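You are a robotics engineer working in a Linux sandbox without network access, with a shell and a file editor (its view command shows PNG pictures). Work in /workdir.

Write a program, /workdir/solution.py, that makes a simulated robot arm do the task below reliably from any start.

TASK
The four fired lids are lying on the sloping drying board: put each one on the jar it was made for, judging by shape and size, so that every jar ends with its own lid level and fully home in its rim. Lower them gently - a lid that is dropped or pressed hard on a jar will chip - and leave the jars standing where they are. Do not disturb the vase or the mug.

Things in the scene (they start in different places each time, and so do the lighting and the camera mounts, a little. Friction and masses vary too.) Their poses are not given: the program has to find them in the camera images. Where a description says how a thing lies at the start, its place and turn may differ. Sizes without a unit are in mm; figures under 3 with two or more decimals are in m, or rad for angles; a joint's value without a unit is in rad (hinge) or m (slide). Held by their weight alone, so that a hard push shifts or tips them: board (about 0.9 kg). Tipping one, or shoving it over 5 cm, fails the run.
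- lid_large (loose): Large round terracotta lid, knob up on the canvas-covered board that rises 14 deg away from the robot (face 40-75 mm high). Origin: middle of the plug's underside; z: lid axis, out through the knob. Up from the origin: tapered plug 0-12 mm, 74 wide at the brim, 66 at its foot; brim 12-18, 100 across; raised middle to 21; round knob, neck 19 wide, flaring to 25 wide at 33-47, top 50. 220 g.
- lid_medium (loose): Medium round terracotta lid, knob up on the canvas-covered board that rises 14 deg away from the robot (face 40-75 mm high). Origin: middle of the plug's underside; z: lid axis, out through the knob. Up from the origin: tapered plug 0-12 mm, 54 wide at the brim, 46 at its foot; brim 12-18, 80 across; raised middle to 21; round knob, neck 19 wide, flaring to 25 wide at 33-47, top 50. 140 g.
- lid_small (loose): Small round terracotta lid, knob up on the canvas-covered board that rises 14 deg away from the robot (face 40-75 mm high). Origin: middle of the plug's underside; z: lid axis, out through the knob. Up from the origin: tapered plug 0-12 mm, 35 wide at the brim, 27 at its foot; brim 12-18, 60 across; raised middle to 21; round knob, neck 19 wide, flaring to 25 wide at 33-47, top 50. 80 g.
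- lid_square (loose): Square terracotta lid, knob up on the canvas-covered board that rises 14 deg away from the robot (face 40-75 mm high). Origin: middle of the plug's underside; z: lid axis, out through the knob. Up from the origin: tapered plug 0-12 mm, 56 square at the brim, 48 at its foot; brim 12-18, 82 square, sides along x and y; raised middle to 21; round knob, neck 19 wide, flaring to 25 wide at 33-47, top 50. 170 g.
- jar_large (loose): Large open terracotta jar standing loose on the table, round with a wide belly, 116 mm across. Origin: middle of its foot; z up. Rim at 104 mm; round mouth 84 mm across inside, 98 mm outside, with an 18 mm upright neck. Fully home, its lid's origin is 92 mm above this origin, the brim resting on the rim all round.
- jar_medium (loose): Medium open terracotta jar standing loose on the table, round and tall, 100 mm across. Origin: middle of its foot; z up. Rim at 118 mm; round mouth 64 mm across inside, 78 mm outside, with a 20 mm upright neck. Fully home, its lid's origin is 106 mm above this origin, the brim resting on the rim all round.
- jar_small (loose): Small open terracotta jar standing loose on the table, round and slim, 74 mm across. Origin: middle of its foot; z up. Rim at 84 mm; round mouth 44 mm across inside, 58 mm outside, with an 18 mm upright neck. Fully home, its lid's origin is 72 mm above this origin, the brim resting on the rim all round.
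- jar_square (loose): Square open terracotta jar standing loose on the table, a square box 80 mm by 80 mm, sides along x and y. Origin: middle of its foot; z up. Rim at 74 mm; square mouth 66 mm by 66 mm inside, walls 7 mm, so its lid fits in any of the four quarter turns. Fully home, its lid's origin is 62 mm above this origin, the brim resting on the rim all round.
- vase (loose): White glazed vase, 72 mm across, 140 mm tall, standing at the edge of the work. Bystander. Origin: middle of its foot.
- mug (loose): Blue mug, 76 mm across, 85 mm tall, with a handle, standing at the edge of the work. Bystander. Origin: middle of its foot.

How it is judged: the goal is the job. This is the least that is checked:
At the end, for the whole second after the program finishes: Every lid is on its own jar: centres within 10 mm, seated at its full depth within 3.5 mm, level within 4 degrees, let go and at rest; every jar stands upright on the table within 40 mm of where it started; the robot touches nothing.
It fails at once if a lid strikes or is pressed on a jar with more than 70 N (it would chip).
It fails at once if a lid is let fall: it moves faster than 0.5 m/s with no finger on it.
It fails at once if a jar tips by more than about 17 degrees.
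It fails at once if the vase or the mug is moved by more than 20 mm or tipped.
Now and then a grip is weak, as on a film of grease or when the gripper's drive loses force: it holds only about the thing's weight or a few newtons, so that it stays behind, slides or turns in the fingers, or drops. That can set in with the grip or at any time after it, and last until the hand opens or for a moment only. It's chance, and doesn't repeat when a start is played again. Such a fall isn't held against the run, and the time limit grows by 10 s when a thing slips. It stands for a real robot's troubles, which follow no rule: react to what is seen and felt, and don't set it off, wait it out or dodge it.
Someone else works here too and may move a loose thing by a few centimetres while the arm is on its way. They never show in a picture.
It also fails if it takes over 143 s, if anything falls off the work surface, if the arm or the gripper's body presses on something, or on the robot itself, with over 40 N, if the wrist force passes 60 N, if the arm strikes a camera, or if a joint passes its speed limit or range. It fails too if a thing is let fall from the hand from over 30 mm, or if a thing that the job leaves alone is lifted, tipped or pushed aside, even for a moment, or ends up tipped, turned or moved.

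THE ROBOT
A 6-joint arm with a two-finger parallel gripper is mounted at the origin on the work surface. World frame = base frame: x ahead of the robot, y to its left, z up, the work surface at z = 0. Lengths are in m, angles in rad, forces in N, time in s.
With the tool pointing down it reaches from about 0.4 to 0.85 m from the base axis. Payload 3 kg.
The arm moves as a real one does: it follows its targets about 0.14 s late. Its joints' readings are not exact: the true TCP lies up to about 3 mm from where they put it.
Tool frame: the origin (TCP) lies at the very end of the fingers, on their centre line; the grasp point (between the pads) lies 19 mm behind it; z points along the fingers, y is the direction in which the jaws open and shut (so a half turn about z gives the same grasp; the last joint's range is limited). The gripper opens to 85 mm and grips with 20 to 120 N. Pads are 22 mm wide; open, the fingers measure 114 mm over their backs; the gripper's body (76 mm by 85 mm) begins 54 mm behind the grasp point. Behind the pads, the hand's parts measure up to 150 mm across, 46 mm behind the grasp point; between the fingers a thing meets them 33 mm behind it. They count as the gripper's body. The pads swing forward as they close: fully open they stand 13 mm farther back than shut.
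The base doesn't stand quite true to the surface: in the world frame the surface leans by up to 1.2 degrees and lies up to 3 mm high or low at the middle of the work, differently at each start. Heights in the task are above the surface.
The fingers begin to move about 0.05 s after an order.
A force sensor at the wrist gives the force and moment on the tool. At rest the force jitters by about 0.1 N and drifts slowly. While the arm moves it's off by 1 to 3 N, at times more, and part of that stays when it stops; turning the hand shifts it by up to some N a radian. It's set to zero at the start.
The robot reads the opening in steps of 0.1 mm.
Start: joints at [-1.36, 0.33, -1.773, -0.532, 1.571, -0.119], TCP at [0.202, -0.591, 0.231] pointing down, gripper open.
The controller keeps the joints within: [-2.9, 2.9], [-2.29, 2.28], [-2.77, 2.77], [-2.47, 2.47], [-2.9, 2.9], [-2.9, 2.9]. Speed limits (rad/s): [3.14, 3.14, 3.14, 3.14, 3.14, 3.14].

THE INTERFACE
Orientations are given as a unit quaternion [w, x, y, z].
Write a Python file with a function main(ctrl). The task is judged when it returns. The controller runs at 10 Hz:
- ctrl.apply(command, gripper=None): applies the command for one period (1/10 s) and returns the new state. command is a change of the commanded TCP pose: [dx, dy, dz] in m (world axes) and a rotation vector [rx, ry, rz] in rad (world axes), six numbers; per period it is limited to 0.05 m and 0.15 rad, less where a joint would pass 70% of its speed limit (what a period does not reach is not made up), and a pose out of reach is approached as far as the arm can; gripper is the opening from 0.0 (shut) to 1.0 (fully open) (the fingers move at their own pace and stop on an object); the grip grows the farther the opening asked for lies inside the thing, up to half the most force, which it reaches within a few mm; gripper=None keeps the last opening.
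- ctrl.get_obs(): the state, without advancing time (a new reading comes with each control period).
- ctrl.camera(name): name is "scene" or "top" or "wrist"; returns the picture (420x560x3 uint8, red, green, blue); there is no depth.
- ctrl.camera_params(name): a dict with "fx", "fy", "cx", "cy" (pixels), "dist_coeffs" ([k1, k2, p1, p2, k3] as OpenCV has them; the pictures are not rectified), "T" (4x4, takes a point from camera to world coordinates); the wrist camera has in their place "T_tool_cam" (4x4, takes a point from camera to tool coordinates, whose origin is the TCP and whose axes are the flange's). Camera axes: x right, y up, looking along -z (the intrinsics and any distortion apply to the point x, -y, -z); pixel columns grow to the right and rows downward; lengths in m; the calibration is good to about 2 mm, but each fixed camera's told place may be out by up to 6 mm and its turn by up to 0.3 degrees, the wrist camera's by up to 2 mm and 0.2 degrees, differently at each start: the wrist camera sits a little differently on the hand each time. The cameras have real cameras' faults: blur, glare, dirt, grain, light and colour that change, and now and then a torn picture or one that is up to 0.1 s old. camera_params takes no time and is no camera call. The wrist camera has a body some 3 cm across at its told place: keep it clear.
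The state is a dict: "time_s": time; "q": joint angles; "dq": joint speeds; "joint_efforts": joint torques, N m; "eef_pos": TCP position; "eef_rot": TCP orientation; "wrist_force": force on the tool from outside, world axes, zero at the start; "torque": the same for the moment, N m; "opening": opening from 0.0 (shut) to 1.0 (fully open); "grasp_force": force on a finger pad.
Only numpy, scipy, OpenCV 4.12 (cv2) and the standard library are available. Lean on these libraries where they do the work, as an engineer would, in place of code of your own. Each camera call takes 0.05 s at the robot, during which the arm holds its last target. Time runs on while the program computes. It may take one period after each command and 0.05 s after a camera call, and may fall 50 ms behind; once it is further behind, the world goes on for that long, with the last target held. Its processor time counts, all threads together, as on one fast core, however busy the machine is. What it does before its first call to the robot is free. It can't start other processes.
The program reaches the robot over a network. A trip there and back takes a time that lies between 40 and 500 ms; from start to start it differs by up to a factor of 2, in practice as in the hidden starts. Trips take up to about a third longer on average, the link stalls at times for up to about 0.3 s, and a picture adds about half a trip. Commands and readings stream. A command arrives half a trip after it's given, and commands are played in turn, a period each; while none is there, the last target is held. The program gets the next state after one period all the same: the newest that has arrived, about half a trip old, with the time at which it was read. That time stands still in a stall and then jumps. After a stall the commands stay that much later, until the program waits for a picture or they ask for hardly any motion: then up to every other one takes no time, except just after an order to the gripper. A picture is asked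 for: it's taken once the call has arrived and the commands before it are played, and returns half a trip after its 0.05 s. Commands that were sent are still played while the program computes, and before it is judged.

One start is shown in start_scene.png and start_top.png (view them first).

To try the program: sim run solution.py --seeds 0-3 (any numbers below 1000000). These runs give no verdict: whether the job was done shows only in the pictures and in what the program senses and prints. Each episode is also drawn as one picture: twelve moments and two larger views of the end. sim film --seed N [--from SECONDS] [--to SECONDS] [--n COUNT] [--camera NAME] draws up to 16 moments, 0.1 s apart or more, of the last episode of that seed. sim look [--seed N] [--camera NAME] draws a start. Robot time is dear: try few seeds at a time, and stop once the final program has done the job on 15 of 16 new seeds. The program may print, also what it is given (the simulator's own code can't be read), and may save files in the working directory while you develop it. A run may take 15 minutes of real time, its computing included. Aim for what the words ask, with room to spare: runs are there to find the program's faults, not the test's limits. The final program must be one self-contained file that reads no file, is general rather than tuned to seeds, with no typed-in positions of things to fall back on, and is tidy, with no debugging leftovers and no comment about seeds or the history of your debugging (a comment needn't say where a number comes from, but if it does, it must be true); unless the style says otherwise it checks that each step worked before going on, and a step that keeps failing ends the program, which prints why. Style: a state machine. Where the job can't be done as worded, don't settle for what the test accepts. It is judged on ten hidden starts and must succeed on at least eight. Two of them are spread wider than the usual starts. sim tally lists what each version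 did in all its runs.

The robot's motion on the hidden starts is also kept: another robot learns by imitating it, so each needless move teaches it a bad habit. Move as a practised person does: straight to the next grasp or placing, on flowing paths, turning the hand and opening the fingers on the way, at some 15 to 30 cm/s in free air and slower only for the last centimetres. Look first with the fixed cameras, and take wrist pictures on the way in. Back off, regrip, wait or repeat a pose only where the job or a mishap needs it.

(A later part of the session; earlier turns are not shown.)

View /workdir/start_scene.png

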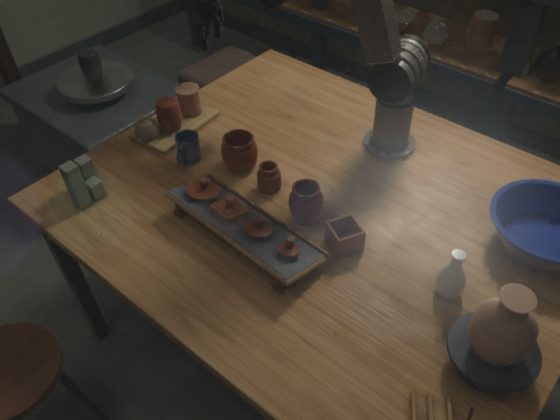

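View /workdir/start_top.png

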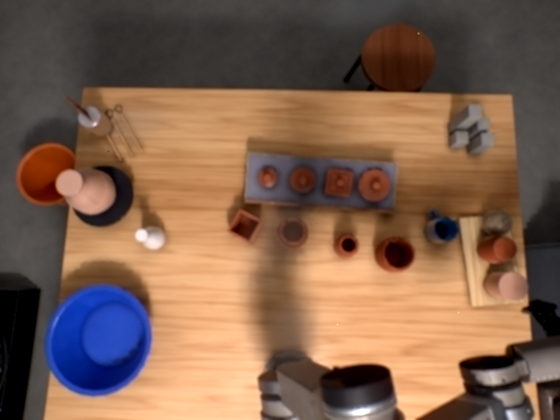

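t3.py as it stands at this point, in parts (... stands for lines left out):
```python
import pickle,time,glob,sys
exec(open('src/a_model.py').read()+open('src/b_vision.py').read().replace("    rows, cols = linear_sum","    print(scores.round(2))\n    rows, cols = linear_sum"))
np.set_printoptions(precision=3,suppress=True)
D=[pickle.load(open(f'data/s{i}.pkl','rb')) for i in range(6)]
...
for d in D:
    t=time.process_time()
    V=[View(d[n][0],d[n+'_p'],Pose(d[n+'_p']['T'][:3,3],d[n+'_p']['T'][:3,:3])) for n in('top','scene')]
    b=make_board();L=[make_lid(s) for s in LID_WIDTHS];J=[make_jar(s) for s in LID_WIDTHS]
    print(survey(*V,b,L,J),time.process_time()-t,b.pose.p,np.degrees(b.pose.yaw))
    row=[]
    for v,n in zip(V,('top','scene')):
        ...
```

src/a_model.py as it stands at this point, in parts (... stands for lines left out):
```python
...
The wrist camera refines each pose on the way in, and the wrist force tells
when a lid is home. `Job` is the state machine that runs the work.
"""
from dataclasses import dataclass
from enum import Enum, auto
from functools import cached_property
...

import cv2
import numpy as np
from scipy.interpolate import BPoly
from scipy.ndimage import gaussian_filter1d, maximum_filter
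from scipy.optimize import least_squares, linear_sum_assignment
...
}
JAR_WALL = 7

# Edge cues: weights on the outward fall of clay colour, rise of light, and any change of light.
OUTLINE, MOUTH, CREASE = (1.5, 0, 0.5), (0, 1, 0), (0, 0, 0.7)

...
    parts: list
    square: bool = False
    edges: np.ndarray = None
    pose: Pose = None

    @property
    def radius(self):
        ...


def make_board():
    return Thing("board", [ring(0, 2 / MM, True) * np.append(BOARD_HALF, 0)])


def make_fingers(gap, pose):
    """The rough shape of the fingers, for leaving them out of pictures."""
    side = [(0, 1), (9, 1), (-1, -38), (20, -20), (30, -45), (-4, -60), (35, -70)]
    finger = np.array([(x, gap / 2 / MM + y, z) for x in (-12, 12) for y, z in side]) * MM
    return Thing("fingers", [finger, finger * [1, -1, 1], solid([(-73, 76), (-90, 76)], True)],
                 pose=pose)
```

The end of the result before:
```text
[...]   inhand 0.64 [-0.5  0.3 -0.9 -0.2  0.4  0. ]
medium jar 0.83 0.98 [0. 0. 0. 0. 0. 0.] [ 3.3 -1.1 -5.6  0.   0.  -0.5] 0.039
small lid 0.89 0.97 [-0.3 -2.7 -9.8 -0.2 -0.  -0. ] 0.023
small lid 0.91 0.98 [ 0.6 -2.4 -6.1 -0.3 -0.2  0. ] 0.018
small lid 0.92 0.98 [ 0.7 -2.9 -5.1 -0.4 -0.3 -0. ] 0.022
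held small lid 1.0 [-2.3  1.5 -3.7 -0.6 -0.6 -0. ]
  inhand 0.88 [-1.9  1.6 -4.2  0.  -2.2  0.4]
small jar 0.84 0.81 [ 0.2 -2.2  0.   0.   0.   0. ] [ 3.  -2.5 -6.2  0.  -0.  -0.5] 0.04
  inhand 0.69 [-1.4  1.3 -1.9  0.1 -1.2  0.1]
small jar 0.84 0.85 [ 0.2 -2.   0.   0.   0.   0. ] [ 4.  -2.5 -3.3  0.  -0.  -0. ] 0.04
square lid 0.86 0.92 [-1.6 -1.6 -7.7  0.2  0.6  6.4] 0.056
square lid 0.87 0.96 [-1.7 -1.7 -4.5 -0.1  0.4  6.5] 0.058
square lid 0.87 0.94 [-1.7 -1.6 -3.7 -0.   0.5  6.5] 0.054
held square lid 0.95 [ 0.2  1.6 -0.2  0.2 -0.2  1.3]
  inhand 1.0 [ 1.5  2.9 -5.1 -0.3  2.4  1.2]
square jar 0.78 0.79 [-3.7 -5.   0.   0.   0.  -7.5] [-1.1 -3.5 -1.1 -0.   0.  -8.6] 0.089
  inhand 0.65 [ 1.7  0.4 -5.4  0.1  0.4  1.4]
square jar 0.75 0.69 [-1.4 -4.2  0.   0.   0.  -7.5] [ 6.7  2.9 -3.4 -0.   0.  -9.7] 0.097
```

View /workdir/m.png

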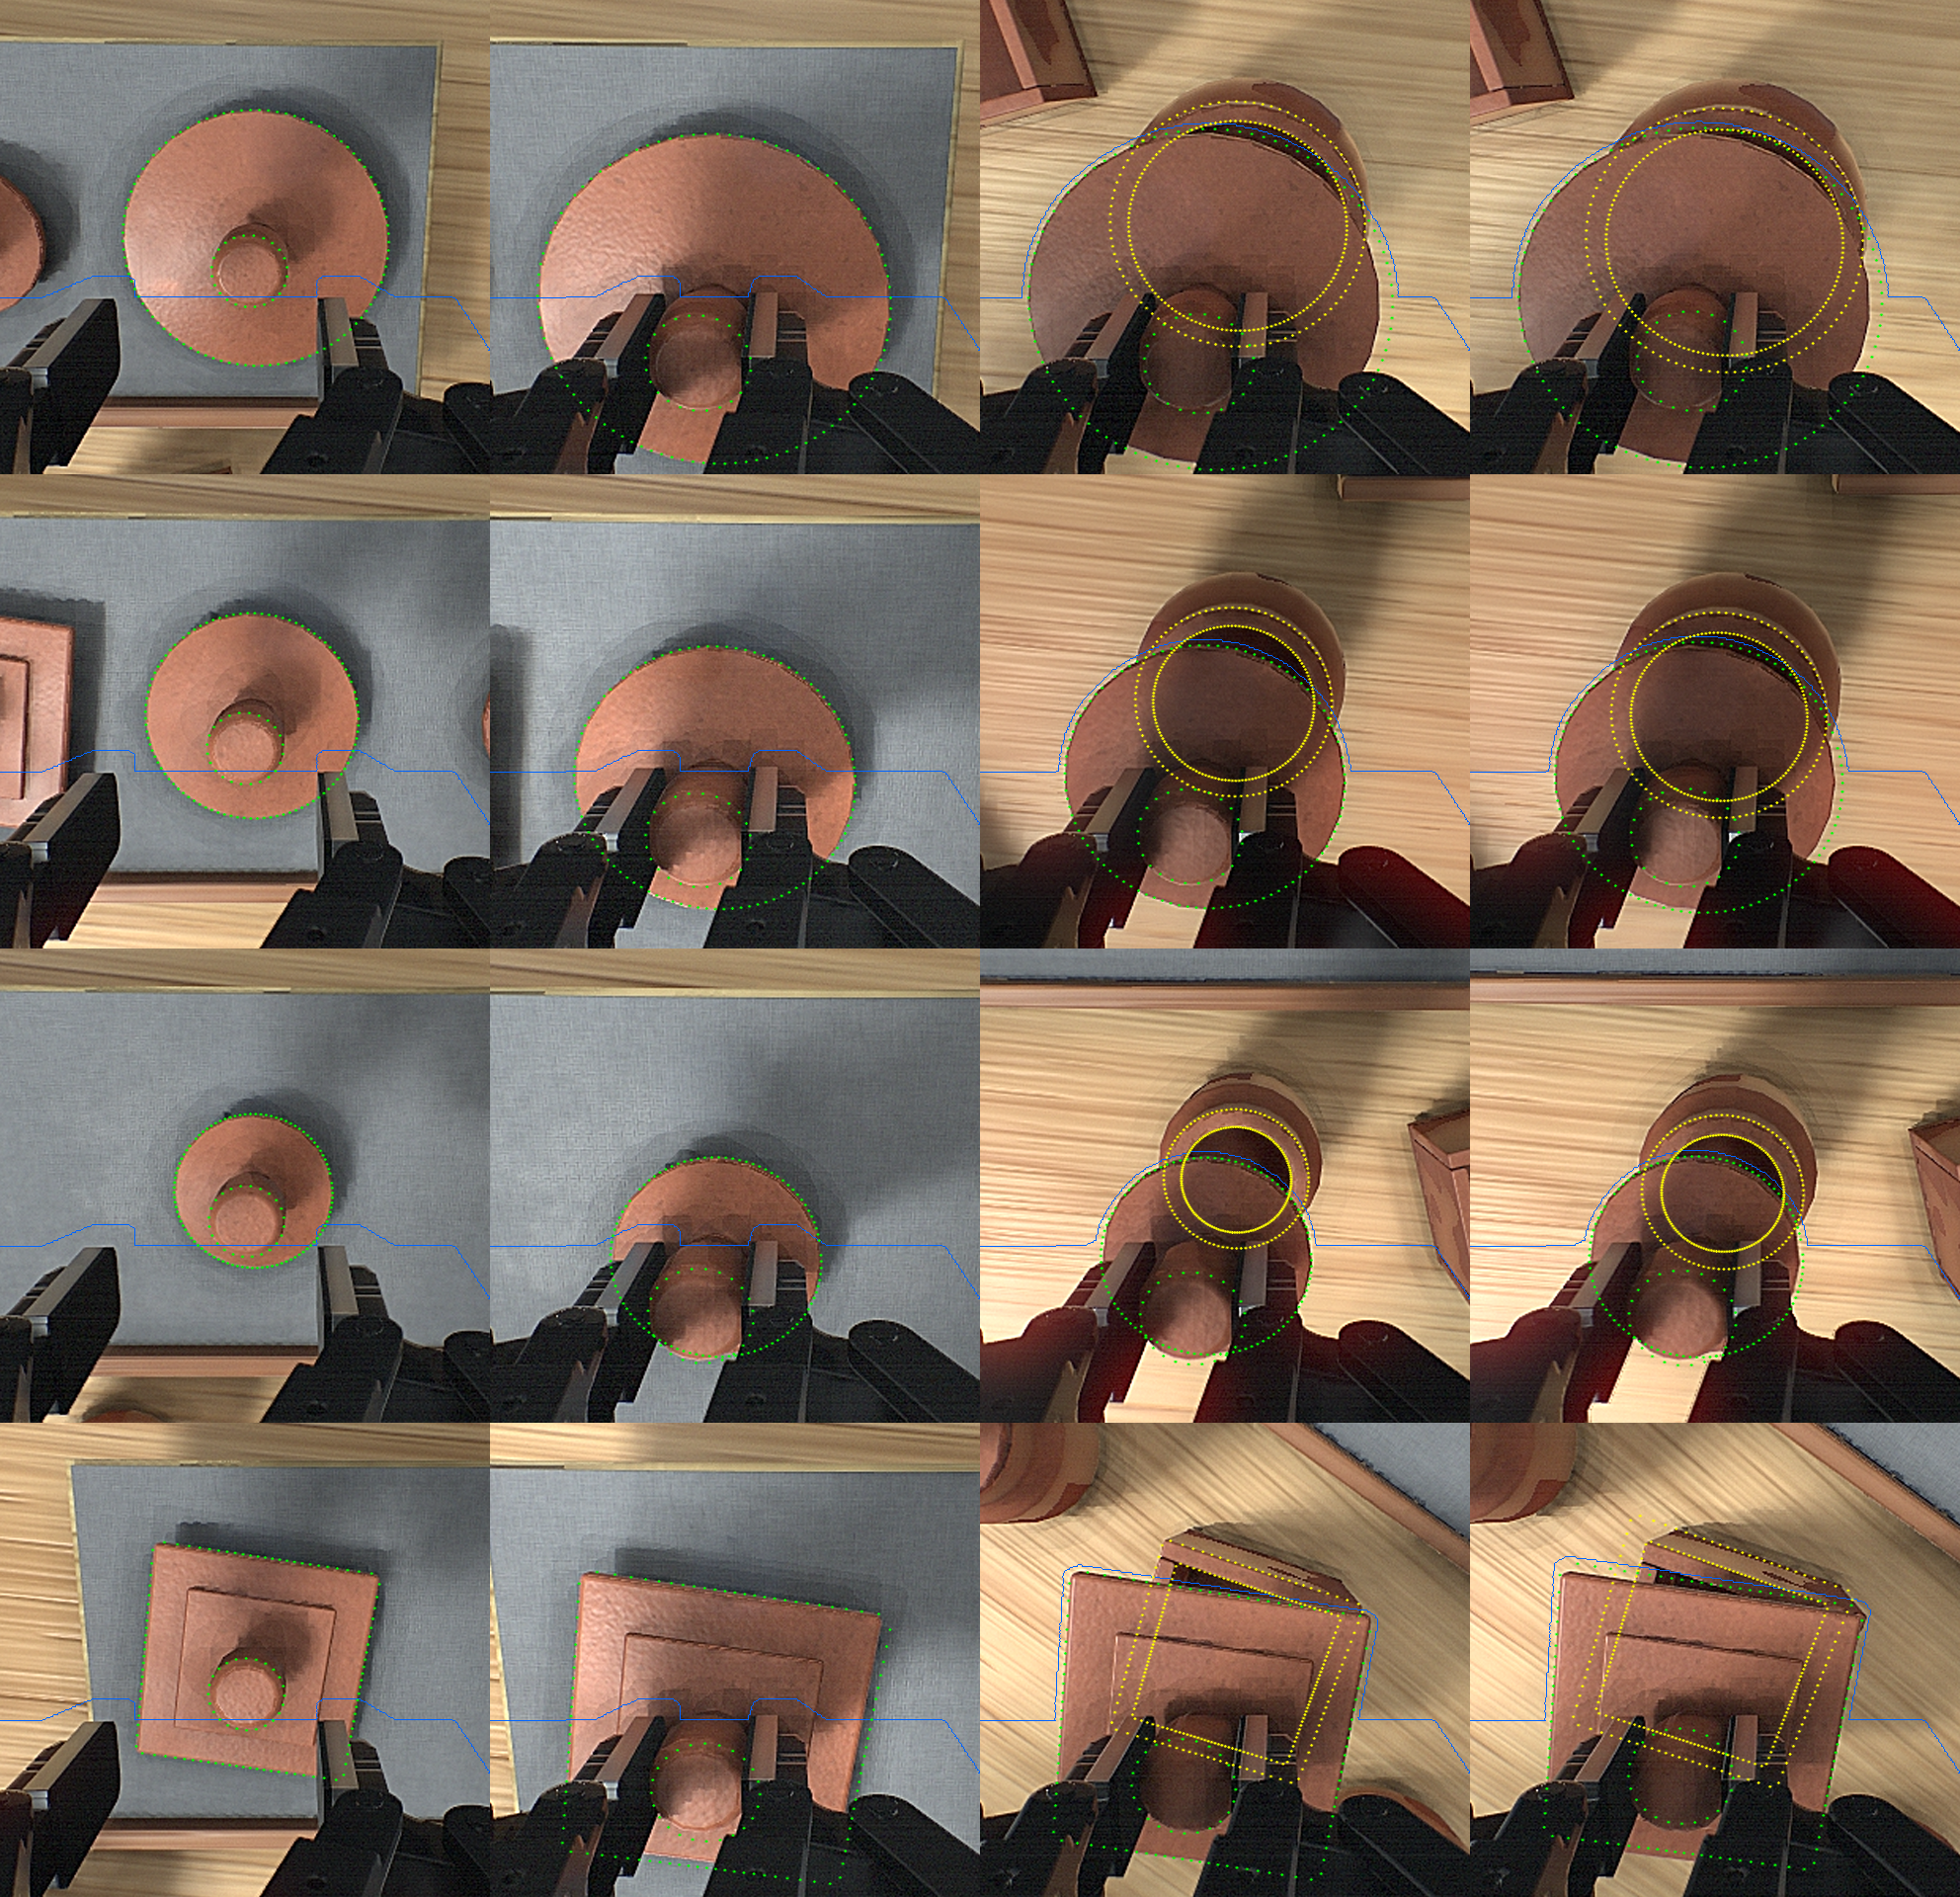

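```bash
cd /workdir; python3 - <<'E'
def sub(f,*pairs):
    s=open(f).read()
    for a,b in pairs:
        assert a in s,a
        s=s.replace(a,b)
    open(f,'w').write(s)
open('ed.py','w').write('''def sub(f,*pairs):
    s=open(f).read()
    for a,b in pairs:
        assert a in s,a
        s=s.replace(a,b)
    open(f,'w').write(s)
def between(f,a,b,new):
    s=open(f).read();i=s.index(a);j=s.index(b,i) if b else len(s)
    open(f,'w').write(s[:i]+new+s[j:])
''')
from ed import *
sub('src/a_model.py',('''[finger, finger * [1, -1, 1], solid([(-73, 76), (-90, 76)], True)],
                 pose=pose)''','''[finger, finger * [1, -1, 1], solid([(-56, 36), (-70, 36)], True)],
                 pose=pose)'''),
("    pose: Pose = None\n",'''    colour: str = "clay"  # the map of a View that shows it
    pose: Pose = None
'''),
("np.append(BOARD_HALF, 0)])\n",'''np.append(BOARD_HALF, 0)], colour="cool")


def make_bystanders():
    vase = [solid([(0, 44), (25, 68), (50, 72), (100, 30)]), solid([(100, 26), (140, 38)])]
    return [Thing("vase", vase, colour="cool"),
            Thing("mug", [solid([(0, 76), (85, 76)])], colour="cool")]
'''))
sub('src/b_vision.py',("`canvas` on the board.","`cool` on canvas, vase and mug."),("clay, canvas =","clay, cool ="),
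("self.canvas = np.clip(canvas - np.median(canvas[middle]), 0, 0.6)","self.cool = np.clip(cool - np.median(cool[middle]), 0, 0.5)"),
("clear=None, evidence=None, step","clear=None, step"),("view.clay if evidence is None else evidence","getattr(view, thing.colour)"),
("silhouette and evidence,","silhouette and colour,"),
("0.35,\n                    evidence=top.canvas, step=4)","0.35, step=4)"),("view.clay < 0.12, view.canvas,","view.clay < 0.1,"),
("    return np.maximum(-clay * cues[:, 0] + light * cues[:, 1] + np.abs(light) * cues[:, 2], 0)",
"""    on_clay = np.clip(sample(view.clay, pixels + 5 * normals) / 0.12, 0, 1)
    return np.maximum(-clay * cues[:, 0] + light * on_clay * cues[:, 1] + np.abs(light) * cues[:, 2], 0)"""),
("np.repeat(x, 16) / 4)","np.repeat(x, 16) / 4)"),("f_scale=0.7, max_nfev=8","f_scale=0.35 * reach, max_nfev=8"),("reaches=(5, 3, 2)","reaches=(7, 4, 2)"))
sub('src/a_model.py',("# Edge cues: weights on the outward fall of clay colour, rise of light, and any change of light.","# Edge cues: weights, going outward, on leaving clay, on brightening onto clay, on any change of light."))
between('src/b_vision.py','def clay_spots','def find_board','''def spots(view, colour, plane, clear):
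    """Points of a plane, in the work area, at the middles of patches of a colour; plainest first."""
    heat = cv2.GaussianBlur(np.minimum(getattr(view, colour), 0.25) * clear, (0, 0), 7)
    rows, cols = np.nonzero((heat == maximum_filter(heat, 13)) & (heat > 0.03))
    points = [view.on_plane((cols[i], rows[i]), plane.p, plane.axis)
              for i in np.argsort(-heat[rows, cols])[:400]]
    distinct = []
    for point in filter(in_work_area, points):
        if all(np.linalg.norm(point - other) > 0.04 for other in distinct):
            distinct.append(point)
    return distinct


''')
sub('src/b_vision.py',("np.minimum(getattr(view, colour), 0.25) * clear","getattr(view, colour) * clear"),("np.clip(cool - np.median(cool[middle]), 0, 0.5)","0.5 * np.tanh(np.maximum(cool - np.median(cool[middle]), 0) / 0.5)"))
between('src/b_vision.py','def match_both','def identify','''def match_both(top, scene, thing, place):
    """Match a thing near a place in both fixed views; the top view locates it best."""
    found = []
    for pose in thing.turns(place):
        top_score, pose = match(top, thing, [pose], 0.02)
        scene_score, other = match(scene, thing, [pose], 0.02)
        found.append(((top_score + scene_score) / 2, pose.shifted(0.25 * (other.p - pose.p))))
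    return best_of(found)


''')
sub('src/b_vision.py',("def fill(",'''def best_of(scored):
    return max(scored, key=lambda entry: entry[0])


def fill('''))
between('src/b_vision.py','def survey',None,'''def survey(top, scene, board, lids, jars, bystanders):
    """Locate everything; returns the worst match's score among board, lids and jars."""
    board_score, board.pose = find_board(top, scene, board)
    off_board = top.clear_of([board], 1)
    brim = board.pose.axis * BRIM_TOP
    on_board = [Pose(spot - brim, board.pose.R)
                for spot in spots(top, "clay", board.pose.shifted(brim), 1 - off_board)[:6]]

    def on_table(colour):
        return [Pose(spot * [1, 1, 0], np.eye(3))
                for spot in spots(top, colour, Pose(UP * 0.06, np.eye(3)), off_board)[:8]]

    identify(top, scene, bystanders, on_table("cool"))
    return min(board_score, identify(top, scene, lids, on_board),
               identify(top, scene, jars, on_table("clay")))


''')
E
cat > src/c_motion.py <<'E'
# ------------------------------------------------------------------ motion

FREE_SPEED = 0.28
ACCELERATION = 0.55
TURN_RATE = 1.0
CLEARANCE = 25 * MM
FULL_GAP = 85 * MM


def line(start, end):
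    return np.linspace(start, end, int(np.linalg.norm(end - start) / MM) + 3)


def curve(*controls):
    return BPoly(np.array(controls)[:, None], [0, 1])(np.linspace(0, 1, 80))


def gaps(path, radius, below, obstacles):
    """Distances from an upright cylinder carried along a path to each part of the obstacles.

    Sideways distance counts half, as loose things may have been shifted.
    """
    columns = []
    for thing in obstacles:
        for part in thing.parts:
            points = thing.pose.apply(part)
            centre = points[:, :2].mean(0)
            extent = np.linalg.norm(points[:, :2] - centre, axis=1).max()
            aside = np.linalg.norm(path[:, :2] - centre, axis=1) - extent - radius
            columns.append(np.maximum(aside / 2, path[:, 2] - below - points[:, 2].max()))
    return np.column_stack(columns)


def arc(start, goal, radius, below, obstacles):
    """The lowest clear arc that leaves a point upward and comes in along the goal's axis."""
    ends = gaps(np.array([start, goal.p]), radius, below, obstacles)
    wanted = np.minimum(CLEARANCE, ends.min(0) - MM)
    least = min(0.035, 0.3 * np.linalg.norm((goal.p - start)[:2]))
    heights = least + np.arange(0, 0.25, 0.025)
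    for out, back in sorted(product(heights, heights), key=lambda pair: np.hypot(*pair)):
        path = curve(start, start + UP * out, goal.p - goal.axis * back, goal.p)
        if np.all(gaps(path, radius, below, obstacles) >= wanted):
            break
    return path


def schedule(start, legs):
    """Poses, one per period, that flow through legs of (points, top speed, final orientation)."""
    points, limits, rotvecs = [start.p[None]], [[0.02]], [np.zeros((1, 3))]
    for path, speed, orientation in legs:
        run = np.cumsum(np.linalg.norm(np.diff(path, axis=0), axis=1) + 1e-6)
        share = (1 - np.cos(np.pi * run / run[-1]))[:, None] / 2
        rotvec = Rotation.from_matrix(orientation @ start.R.T).as_rotvec()
        rotvecs.append(rotvecs[-1][-1] * (1 - share) + rotvec * share)
        points.append(path[1:])
        limits.append(np.full(len(run), speed))
    points, speeds, rotvecs = map(np.concatenate, (points, limits, rotvecs))

    steps = np.diff(points, axis=0)
    lengths = np.linalg.norm(steps, axis=1) + 1e-6
    bends = np.linalg.norm(np.diff(steps / lengths[:, None], axis=0), axis=1)
    bends = gaussian_filter1d(bends, 4) / gaussian_filter1d(lengths[1:], 4)
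    turns = np.linalg.norm(np.diff(rotvecs, axis=0), axis=1) / lengths
    speeds[1:-1] = np.minimum(speeds[1:-1], np.sqrt(2 * ACCELERATION / (bends + 1e-6)))
    speeds[1:] = np.minimum(speeds[1:], TURN_RATE / (turns + 1e-6))
    speeds[-1] = min(speeds[-1], 0.005)
    for i, length in enumerate(lengths):
        speeds[i + 1] = min(speeds[i + 1], np.sqrt(speeds[i] ** 2 + 2 * ACCELERATION * length))
    for i, length in reversed(list(enumerate(lengths))):
        speeds[i] = min(speeds[i], np.sqrt(speeds[i + 1] ** 2 + 2 * ACCELERATION * length))

    times = np.append(0, np.cumsum(2 * lengths / (speeds[1:] + speeds[:-1])))
    ticks = np.linspace(0, times[-1], int(np.ceil(times[-1] / PERIOD)) + 1)[1:]
    samples = make_interp_spline(times, np.hstack([points, rotvecs]), k=1)(ticks)
    return [Pose(row[:3], turn(row[3:]) @ start.R) for row in samples]


class Robot:
    """The arm, the gripper and the cameras; keeps account of the commanded pose."""

    PICTURE_AGE = 0.07

    def __init__(self, ctrl):
        self.ctrl = ctrl
        self.obs = ctrl.get_obs()
        self.target = self.pose
        self.last_step = np.zeros(3)

    @property
    def pose(self):
        orientation = Rotation.from_quat(self.obs["eef_rot"], scalar_first=True)
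        return Pose(np.array(self.obs["eef_pos"]), orientation.as_matrix())

    @property
    def force(self):
        return np.array(self.obs["wrist_force"])

    @property
    def gap(self):
        return self.obs["opening"] * FULL_GAP

    def step(self, pose, gap=None):
        self.last_step = pose.p - self.target.p
        rotvec = Rotation.from_matrix(pose.R @ self.target.R.T).as_rotvec()
        self.obs = self.ctrl.apply(np.append(self.last_step, rotvec),
                                   None if gap is None else gap / FULL_GAP)
        self.target = pose

    def set_gap(self, gap, done):
        """Work the fingers until `done()`; tells whether it came true."""
        for _ in range(10):
            self.step(self.target, gap)
            if done():
                return True
        return False

    def move(self, legs, gap=None, all_well=lambda: True):
        """Follow the legs through free air; brakes and returns False once not `all_well()`."""
        for pose in schedule(self.target, legs):
            self.step(pose, gap)
            if not all_well():
                for _ in range(3):
                    self.step(self.target.shifted(self.last_step / 2))
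                return False
        return True

    def feel(self, legs, threshold):
        """Follow the legs until something pushes back along the tool.

        Returns the pose at the touch, with the pressure eased, or None.
        """
        forces = [self.force]
        for pose in schedule(self.target, legs):
            for _ in range(8):  # no advance while the readings are stalled
                then = self.obs["time_s"]
                self.step(pose)
                if self.obs["time_s"] > then:
                    break
            push = (np.median(forces[-8:], axis=0) - self.force) @ pose.axis
            lead = (pose.p - self.pose.p) @ pose.axis
            if push > threshold + (3 if lead > 7 * MM else 0):  # the sensor errs more at speed
                touch = self.pose
                self.step(pose.shifted(-pose.axis * (lead + 0.5 * MM)))
                return touch
            forces.append(self.force)
        return None

    def look(self, name):
        if name == "wrist" and np.linalg.norm(self.target.p - self.pose.p) > 4 * MM:
            self.step(self.target)
        then, before = self.obs["time_s"], self.pose
        image, params = self.ctrl.camera(name), self.ctrl.camera_params(name)
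        self.obs = self.ctrl.get_obs()
        mount = np.array(params["T_tool_cam" if name == "wrist" else "T"])
        camera = Pose(mount[:3, 3], mount[:3, :3])
        if name != "wrist":
            return View(image, params, camera)
        back = min(1, self.PICTURE_AGE / max(self.obs["time_s"] - then, 1e-3))
        rotvec = Rotation.from_matrix(before.R @ self.pose.R.T).as_rotvec()
        tool = Pose(self.pose.p + back * (before.p - self.pose.p), turn(back * rotvec) @ self.pose.R)
        if np.linalg.norm(self.target.p - self.pose.p) > 4 * MM + 2 * np.linalg.norm(before.p - self.pose.p):
            self.target = self.pose  # the controller cut a command short
        return View(image, params, tool @ camera, make_fingers(self.gap, tool))


class Surface:
    """The slightly leaning work surface: a Kalman estimate of its height and two slopes."""

    def __init__(self, middle):
        self.middle = middle[:2]
        self.mean = np.zeros(3)
        self.cov = np.diag([2.5 * MM, 0.011, 0.011]) ** 2

    def terms(self, point):
        return np.append(1, point[:2] - self.middle)

    def height(self, point):
        return self.terms(point) @ self.mean

    def doubt(self, point):
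        return np.sqrt(self.terms(point) @ self.cov @ self.terms(point))

    def observe(self, point, height, error):
        terms = self.terms(point)
        gain = self.cov @ terms / (terms @ self.cov @ terms + error ** 2)
        self.mean = self.mean + gain * (height - terms @ self.mean)
        self.cov = self.cov - np.outer(gain, terms @ self.cov)


E
cat > src/d_job.py <<'E'
# ----------------------------------------------------------- state machine

POINT_DOWN = np.diag([1.0, -1.0, -1.0])
GRIP_HEIGHT = 27 * MM     # fingertips above the lid's origin
LID_HOVER = 55 * MM       # wrist picture of a lid: this far short of the grip
JAR_HOVER = 60 * MM       # wrist picture of a jar: this far above the seat
JAR_PEEK = 8 * MM         # and this far back, so that the camera sees the mouth past the lid
OPEN_GAP, SHUT_GAP = 50 * MM, 10 * MM
FINGER_REACH = 45 * MM
GOOD_MATCH, GOOD_FIT = 0.5, 0.6
MAX_VISITS = 6            # to any one state for any one lid

# How far a pose may be out, along and about the thing's own axes.
RESTING = np.array([5 * MM, 5 * MM, 6 * MM, 0.02, 0.02, 0.1])
IN_HAND = np.array([3 * MM, 3 * MM, 4 * MM, 0.02, 0.02, 0.1])
ADRIFT = np.array([10 * MM, 10 * MM, 15 * MM, 0.2, 0.2, 0.2])
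STANDING = np.array([5 * MM, 5 * MM, 0.5 * MM, 0.003, 0.003, 0.1])


class State(Enum):
    SURVEY = auto()
    CHOOSE = auto()
    REACH = auto()
    AIM = auto()
    GRIP = auto()
    CARRY = auto()
    ALIGN = auto()
    LOWER = auto()
    RELEASE = auto()
    FIND_LID = auto()
    FIND_JAR = auto()
    FINISH = auto()
    DONE = auto()


def apart(a, b):
    return np.linalg.norm((a.p - b.p)[:2])


class Job:
    """Each state is the method of its name, which returns the next state.

    SURVEY -> CHOOSE -> REACH -> AIM -> GRIP -> CARRY -> ALIGN -> LOWER -> RELEASE
    -> CHOOSE ... -> FINISH. FIND_LID and FIND_JAR recover things that went astray.
    """

    def __init__(self, ctrl):
        self.board = make_board()
        self.jars = {make_lid(size): make_jar(size) for size in LID_WIDTHS}
        self.bystanders = make_bystanders()
        self.waiting = list(self.jars)
        self.robot = Robot(ctrl)
        self.surface = None
        self.lid = self.jar = None
        self.held = None       # the lid's pose in the tool frame
        self.surveyed = {}     # survey poses of the things that the wrist camera has yet to see
        self.survey_errors = []
        self.visits = Counter()
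        self.trouble = ""

    def run(self):
        state = State.SURVEY
        while state is not State.DONE:
            self.visits[state] += 1
            if self.visits[state] > MAX_VISITS:
                print(f"Stopped: {state.name} was tried {MAX_VISITS} times; last trouble: {self.trouble}.")
                return
            NOTE(state=state.name, t=self.robot.obs["time_s"])  #D
            state = getattr(self, state.name.lower())()

    def mishap(self, trouble, state):
        self.trouble = trouble
        print(f"{self.robot.obs['time_s']:.1f} s: {trouble}")
        return state

    # -- states

    def survey(self):
        things = [*self.jars, *self.jars.values()]
        score = survey(self.robot.look("top"), self.robot.look("scene"), self.board,
                       list(self.jars), list(self.jars.values()), self.bystanders)
        print("survey %.2f" % score)  #D
        if score < GOOD_MATCH:
            return self.mishap("not all lids and jars were recognised", State.SURVEY)
        self.surveyed = {thing: thing.pose for thing in things}
        self.surface = Surface(np.mean([thing.pose.p for thing in things], axis=0))
        return State.CHOOSE

    def choose(self):
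        """Take the next lid of the order with the least empty-handed travel."""
        def travel(order):
            starts = [self.robot.target] + [self.jars[lid].pose for lid in order]
            return sum(apart(start, lid.pose) for start, lid in zip(starts, order))

        if not self.waiting:
            return State.FINISH
        self.lid = min(permutations(self.waiting), key=travel)[0]
        self.jar = self.jars[self.lid]
        self.visits.clear()
        return State.REACH

    def reach(self):
        self.robot.move(self.route(self.grip_pose(LID_HOVER), FINGER_REACH, 0), OPEN_GAP)
        return State.AIM

    def aim(self):
        lid = self.lid
        view = self.robot.look("wrist")
        clear = view.clear_of([view.fingers], 3)
        _, pose = match(view, lid, lid.turns(lid.pose, 9), 0.05,
                        clear & view.clear_of(self.others(lid), 0), step=3)
        quality, pose = fit(view, lid, pose, RESTING, clear)
        NOTE(fits=[(lid.name, pose.p, pose.R, quality)], cam=(view.pose.p, view.pose.R)); print("  aim", lid.name, "m%.2f q%.2f" % (_, quality), ((pose.p - lid.pose.p) * 1e3).round(1))  #D
        if quality < GOOD_FIT:
            return self.mishap(f"the {lid.name} is not where it was expected", State.FIND_LID)
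        self.settle_pose(lid, pose)
        return State.GRIP

    def grip(self):
        robot, lid = self.robot, self.lid
        above, near, grip = (self.grip_pose(height) for height in (28 * MM, 8 * MM, 0))
        if robot.feel([(self.swoop(above), FREE_SPEED, grip.R), (line(above.p, near.p), 0.12, grip.R),
                       (line(near.p, grip.p), 0.04, grip.R)], threshold=6):
            return self.mishap(f"the fingers met something above the {lid.name}", State.REACH)
        if not robot.set_gap(SHUT_GAP, lambda: self.holding() and robot.obs["grasp_force"] > 25):
            self.open_fingers()
            return self.mishap(f"no firm grip on the {lid.name}", State.REACH)
        self.held = grip.inverse() @ lid.pose
        view = robot.look("wrist")
        if self.see_held_lid(view) and self.visits[State.GRIP] == 1:
            rise = self.board.pose.inverse().apply(lid.pose.p)[2]
            print("  rise %.1f" % (rise * 1e3), lid.pose.p.round(3))  #D
            if abs(rise) < 12 * MM:
                self.surface.observe(lid.pose.p, rise, 2 * MM)
        return State.CARRY

    def carry(self):
        hover = self.seat_pose(JAR_HOVER)
        hover = hover.shifted(-hover.R[:, 0] * JAR_PEEK)
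        legs = self.route(hover, self.lid.radius, self.held.p[2] + 5 * MM, self.lid)
        if not self.robot.move(legs, all_well=self.holding):
            return self.mishap(f"the {self.lid.name} slipped out", State.FIND_LID)
        return State.ALIGN

    def align(self):
        jar = self.jar
        view = self.robot.look("wrist")
        if not self.holding():
            return self.mishap(f"the {self.lid.name} slipped out", State.FIND_LID)
        self.see_held_lid(view)
        clear = view.clear_of([view.fingers, self.lid], 3)
        score, pose = match(view, jar, jar.turns(self.standing(jar.pose), 12), 0.05,
                            clear & view.clear_of(self.others(jar), 0), step=3)
        p0 = pose  #D
        twists = np.radians([-8, -4, 0, 4, 8]) if jar.square else [0.0]
        pose = sweep(view, jar, [Pose(pose.p, pose.R @ turn(UP * a)) for a in twists], 10 * MM, clear)
        quality, pose = fit(view, jar, pose, STANDING, clear, reaches=(3, 2))
        NOTE(fits=[(jar.name, pose.p, pose.R, quality)], cam=(view.pose.p, view.pose.R)); print("  align m%.2f q%.2f" % (score, quality), ((p0.p - jar.pose.p) * 1e3).round(1), ((pose.p - jar.pose.p) * 1e3).round(1), "yaw %.1f" % np.degrees(wrap(pose.yaw - jar.pose.yaw, QUARTER)))  #D
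        if score < GOOD_MATCH or quality < 0.5:
            return self.mishap(f"the {jar.name} is not where it was expected", State.FIND_JAR)
        shift = apart(pose, jar.pose)
        self.settle_pose(jar, pose)
        if shift > 14 * MM:
            return self.mishap(f"the {jar.name} has moved", State.CARRY)
        return State.LOWER

    def lower(self):
        doubt = min(1.5 * MM + 1.5 * self.surface.doubt(self.jar.pose.p), 7 * MM)
        rim, near, seat, beyond = (self.seat_pose(height)
                                   for height in (PLUG_DEPTH + 3 * MM, doubt, 0, -16 * MM))
        touch = self.robot.feel([(self.swoop(rim), 0.15, seat.R), (line(rim.p, near.p), 0.018, seat.R),
                                 (line(near.p, beyond.p), 0.008, seat.R)], threshold=2.2)
        if not self.holding():
            return self.mishap(f"the {self.lid.name} slipped out", State.FIND_LID)
        if not touch:
            return self.mishap(f"the {self.lid.name} met no rim", State.CARRY)
        proud = touch.p[2] - seat.p[2]
        print("  proud %.1f doubt %.1f" % (proud * 1e3, doubt * 1e3), self.jar.pose.p.round(3))  #D
        if proud > 7.5 * MM:
            return self.mishap(f"the {self.lid.name} caught on the rim", State.CARRY)
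        if proud > -2 * doubt:
            self.surface.observe(self.jar.pose.p, self.surface.height(self.jar.pose.p) + proud, MM)
        return State.RELEASE

    def release(self):
        lid = self.lid
        self.open_fingers()
        view = self.robot.look("wrist")
        quality, lid.pose = fit(view, lid, view.fingers.pose @ self.held, ADRIFT / 3,
                                view.clear_of([view.fingers], 3))
        NOTE(fits=[(lid.name, lid.pose.p, lid.pose.R, quality)], cam=(view.pose.p, view.pose.R)); print("  release q%.2f" % quality, ((lid.pose.p - self.home().p) * 1e3).round(1), "tilt %.1f" % np.degrees(angle_between(lid.pose.axis, UP)))  #D
        if quality < 0.5 or not self.is_home():
            return self.mishap(f"the {lid.name} does not look home", State.REACH)
        print(f"{self.robot.obs['time_s']:.1f} s: the {lid.name} is home")
        self.waiting.remove(lid)
        return State.CHOOSE

    def find_lid(self):
        self.open_fingers()
        for n in ("wrist", "scene", "top"):
            self.robot.look(n)
        return State.REACH if self.visits[State.FIND_LID] < 2 else State.DONE

    def find_jar(self):
        view = self.robot.look("scene")
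        score, pose = match(view, self.jar, self.jar.turns(self.jar.pose, 12), 0.07,
                            view.clear_of(self.others(self.jar), 1))
        print("  findjar %.2f" % score, ((pose.p - self.jar.pose.p) * 1e3).round(1))  #D
        if score > GOOD_MATCH:
            self.surveyed.pop(self.jar, None)
            self.jar.pose = pose
        return State.CARRY

    def finish(self):
        start = self.robot.target
        self.robot.move([(line(start.p, start.p + UP * 0.05), FREE_SPEED, start.R)])
        print("All four lids are on their jars.")
        return State.DONE

    # -- poses and paths

    def others(self, left_out=None):
        things = [*self.jars, *self.jars.values(), *self.bystanders]
        return [thing for thing in things if thing is not left_out and thing.pose]

    def standing(self, pose):
        return Pose(np.append(pose.p[:2], self.surface.height(pose.p)), turn(UP * pose.yaw))

    def home(self):
        return self.standing(self.jar.pose).shifted(UP * (self.jar.height - PLUG_DEPTH))

    def is_home(self):
        pose, home = self.lid.pose, self.home()
        return (apart(pose, home) < 8 * MM and abs(pose.p[2] - home.p[2]) < 5 * MM
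                and angle_between(pose.axis, UP) < np.radians(6))

    def grip_pose(self, height):
        """The tool on the lid's axis, `height` short of the grip, jaws along the board."""
        lid = self.lid.pose
        orientation = swing(UP, lid.axis) @ turn(UP * self.board.pose.yaw) @ POINT_DOWN
        return Pose(lid.apply(UP * (GRIP_HEIGHT + height)), orientation)

    def seat_pose(self, height):
        """The least turned tool pose that holds the lid level, `height` above its seat."""
        now, home = self.robot.target @ self.held, self.home()
        yaw = Pose(now.p, swing(now.axis, UP) @ now.R).yaw
        if self.lid.square:
            yaw += wrap(home.yaw - yaw, QUARTER)
        return Pose(home.p + UP * height, turn(UP * yaw)) @ self.held.inverse()

    def route(self, goal, radius, below, carried=None):
        """Legs that draw straight back from whatever is close, then arc over to the goal."""
        start, obstacles = self.robot.target, self.others(carried)
        hemmed_in = gaps(start.p[None], radius, below, obstacles).min() < 10 * MM
        low = start.p[2] - below < BOARD_HEIGHT + CLEARANCE
        free = start.p - start.axis * (CLEARANCE if hemmed_in or low else 0)
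        return [(line(start.p, free), FREE_SPEED, start.R),
                (arc(free, goal, radius, below, obstacles), FREE_SPEED, goal.R)]

    def swoop(self, goal):
        """A short curve that does its sideways part first and ends along the goal's axis."""
        start = self.robot.target.p
        return curve(start, goal.p - goal.axis * 0.6 * ((goal.p - start) @ goal.axis), goal.p)

    # -- sensing

    def holding(self):
        return 15 * MM < self.robot.gap < KNOB_WIDTH + 5 * MM

    def open_fingers(self):
        self.robot.set_gap(OPEN_GAP, lambda: self.robot.gap > KNOB_WIDTH + 6 * MM)

    def see_held_lid(self, view):
        """Measure how the lid sits in the fingers; tells whether it was seen."""
        lid, tool = self.lid, view.fingers.pose
        quality, pose = fit(view, lid, tool @ self.held, IN_HAND, view.clear_of([view.fingers], 3))
        NOTE(fits=[(lid.name, pose.p, pose.R, quality)], cam=(view.pose.p, view.pose.R)); h = tool.inverse() @ pose; print("  held q%.2f" % quality, (h.p * 1e3).round(1), np.degrees(h.axis[:2]).round(1))  #D
        if quality >= GOOD_FIT:
            self.held = tool.inverse() @ pose
        lid.pose = tool @ self.held
        return quality >= GOOD_FIT

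    def settle_pose(self, thing, pose):
        """Take a pose from the wrist camera, and correct the rest of the survey by it."""
        thing.pose = pose
        surveyed = self.surveyed.pop(thing, None)
        if surveyed and apart(pose, surveyed) < 15 * MM:
            self.survey_errors.append((pose.p - surveyed.p) * [1, 1, 0])
            for other, other_pose in self.surveyed.items():
                other.pose = other_pose.shifted(np.median(self.survey_errors, axis=0))


def main(ctrl):
    Job(ctrl).run()
E
python3 - <<'E'
from ed import *
sub('src/a_model.py',("import BPoly","import BPoly, make_interp_spline"),("from dataclasses","from collections import Counter\nfrom dataclasses"))
sub('src/b_vision.py',("params, pose):\n        self.pose = pose\n","params, pose, fingers=None):\n        self.pose = pose\n        self.fingers = fingers\n"))
sub('src/d_job.py',("for thing in things}\n","for thing in [*things, self.board]}\n"))
sub('t3.py',("survey(*V,b,L,J)","survey(*V,b,L,J,B)"),("b=make_board();","b=make_board();B=make_bystanders();"),("[b]+L+J:","[b]+L+J+B:"))
E
cat > build.sh <<'E'
cat src/a_model.py src/b_vision.py src/c_motion.py src/d_job.py | grep -v '#D$' > solution.py
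cat src/a_model.py src/b_vision.py src/c_motion.py src/d_job.py src/z_rec.py > dev.py
E
sh build.sh; OMP_NUM_THREADS=1 python3 t3.py | grep -v '^ *\['
cat > show.py <<'E'
from lib import *
I=[]
for s in sys.argv[1:]:
    d=pickle.load(open(f'data/run{s}.pkl','rb'))
    for i,p in enumerate(d['pics']):
        if p['name']!='wrist': continue
        v=mkview(d,i);it=[];txt='%s #%d t%.1f'%(s,i,p['after']['time_s'])
        for n in d['notes']:
            if n['pic']==i and 'fits' in n:
                v.pose=Pose(*n['cam'])
                for name,P,R,q in n['fits']: it.append(((make_lid if 'lid' in name else make_jar)(name.split()[0]),Pose(P,R)));txt+=' %.2f'%q
        I.append(draw(p['im'],v,it,k=1.3,txt=txt))
tile(I,4 if len(I)<=20 else 6)
E
python3 - <<'E'
exec(open('solution.py').read())
np.set_printoptions(precision=1,suppress=True)
j=make_jar('medium');j.pose=Pose(np.array([.45,0,0]),np.eye(3))
A=Pose(np.array([.6,0,.085]),turn([0,-.24,0])@POINT_DOWN);B=Pose(np.array([.36,0.1,.15]),turn(UP*.7)@POINT_DOWN)
for r in (0.025,0):
  f=A.p-A.axis*r
  P=schedule(A,[(line(A.p,f),.28,A.R),(arc(f,B,.05,.03,[j]),.28,B.R)])
  p=np.array([A.p]+[q.p for q in P]);print(np.c_[p[1:],np.linalg.norm(np.diff(p,axis=0),axis=1)].T*1e3)
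E
```

View /workdir/m.png

```text
0.7251752018928528 0.435156523 [0.635 0.076 0.058] 12.999999999999998
0.8131404221057892 0.462516346 [0.576 0.009 0.058] 6.000000000000001
0.774987131357193 0.47171010300000016 [0.601 0.069 0.058] 3.0000000000000004
0.841937929391861 0.5341681610000002 [ 0.659 -0.101  0.058] -19.0
0.8130819797515869 0.5156729759999998 [ 0.619 -0.039  0.058] 11.999999999999998
0.8270808756351471 0.4542445989999999 [ 0.642 -0.03   0.058] 9.0
0.5882418900728226 0.5294224079999998 [ 0.601 -0.087  0.058] -4.0
[[598.9 596.7 594.  593.2 590.3 584.1 574.  559.2 540.  517.3 493.  468.4
  444.5 421.8 401.  383.  370.5 363.6 360.8 360.1 360. ]
 [  0.    0.    0.    0.4   1.6   4.2   8.6  14.9  23.1  32.8  43.2  53.7
   63.9  73.6  82.5  90.2  95.5  98.5  99.7 100.  100. ]
 [ 89.3  98.5 112.9 132.3 156.6 182.5 206.9 228.3 244.9 255.3 259.4 257.9
  251.6 241.2 226.9 208.9 190.2 173.7 161.1 153.5 150. ]
 [  4.4   9.5  14.6  19.5  24.5  26.8  26.8  26.7  26.7  26.7  26.7  26.8
   26.8  26.8  26.8  26.6  23.1  18.1  13.    7.6   3.5]]
[[599.9 599.7 598.6 596.  590.2 580.3 566.2 547.8 526.  502.1 477.1 452.3
  428.2 405.6 385.7 371.7 364.  360.9 360.1 360. ]
 [  0.    0.1   0.6   1.7   4.1   8.2  14.1  21.7  30.8  40.8  51.2  61.6
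   71.6  81.   89.3  95.1  98.3  99.6 100.  100. ]
 [ 90.8  99.5 114.1 133.8 158.1 183.  205.3 223.7 237.  244.6 246.9 244.1
  236.8 225.1 208.8 190.7 174.2 161.3 153.5 150. ]
 [  5.8   8.7  14.7  19.9  25.1  27.1  27.1  27.1  27.1  27.1  27.1  27.1
   27.1  27.1  27.   23.6  18.5  13.3   7.8   3.5]]
```

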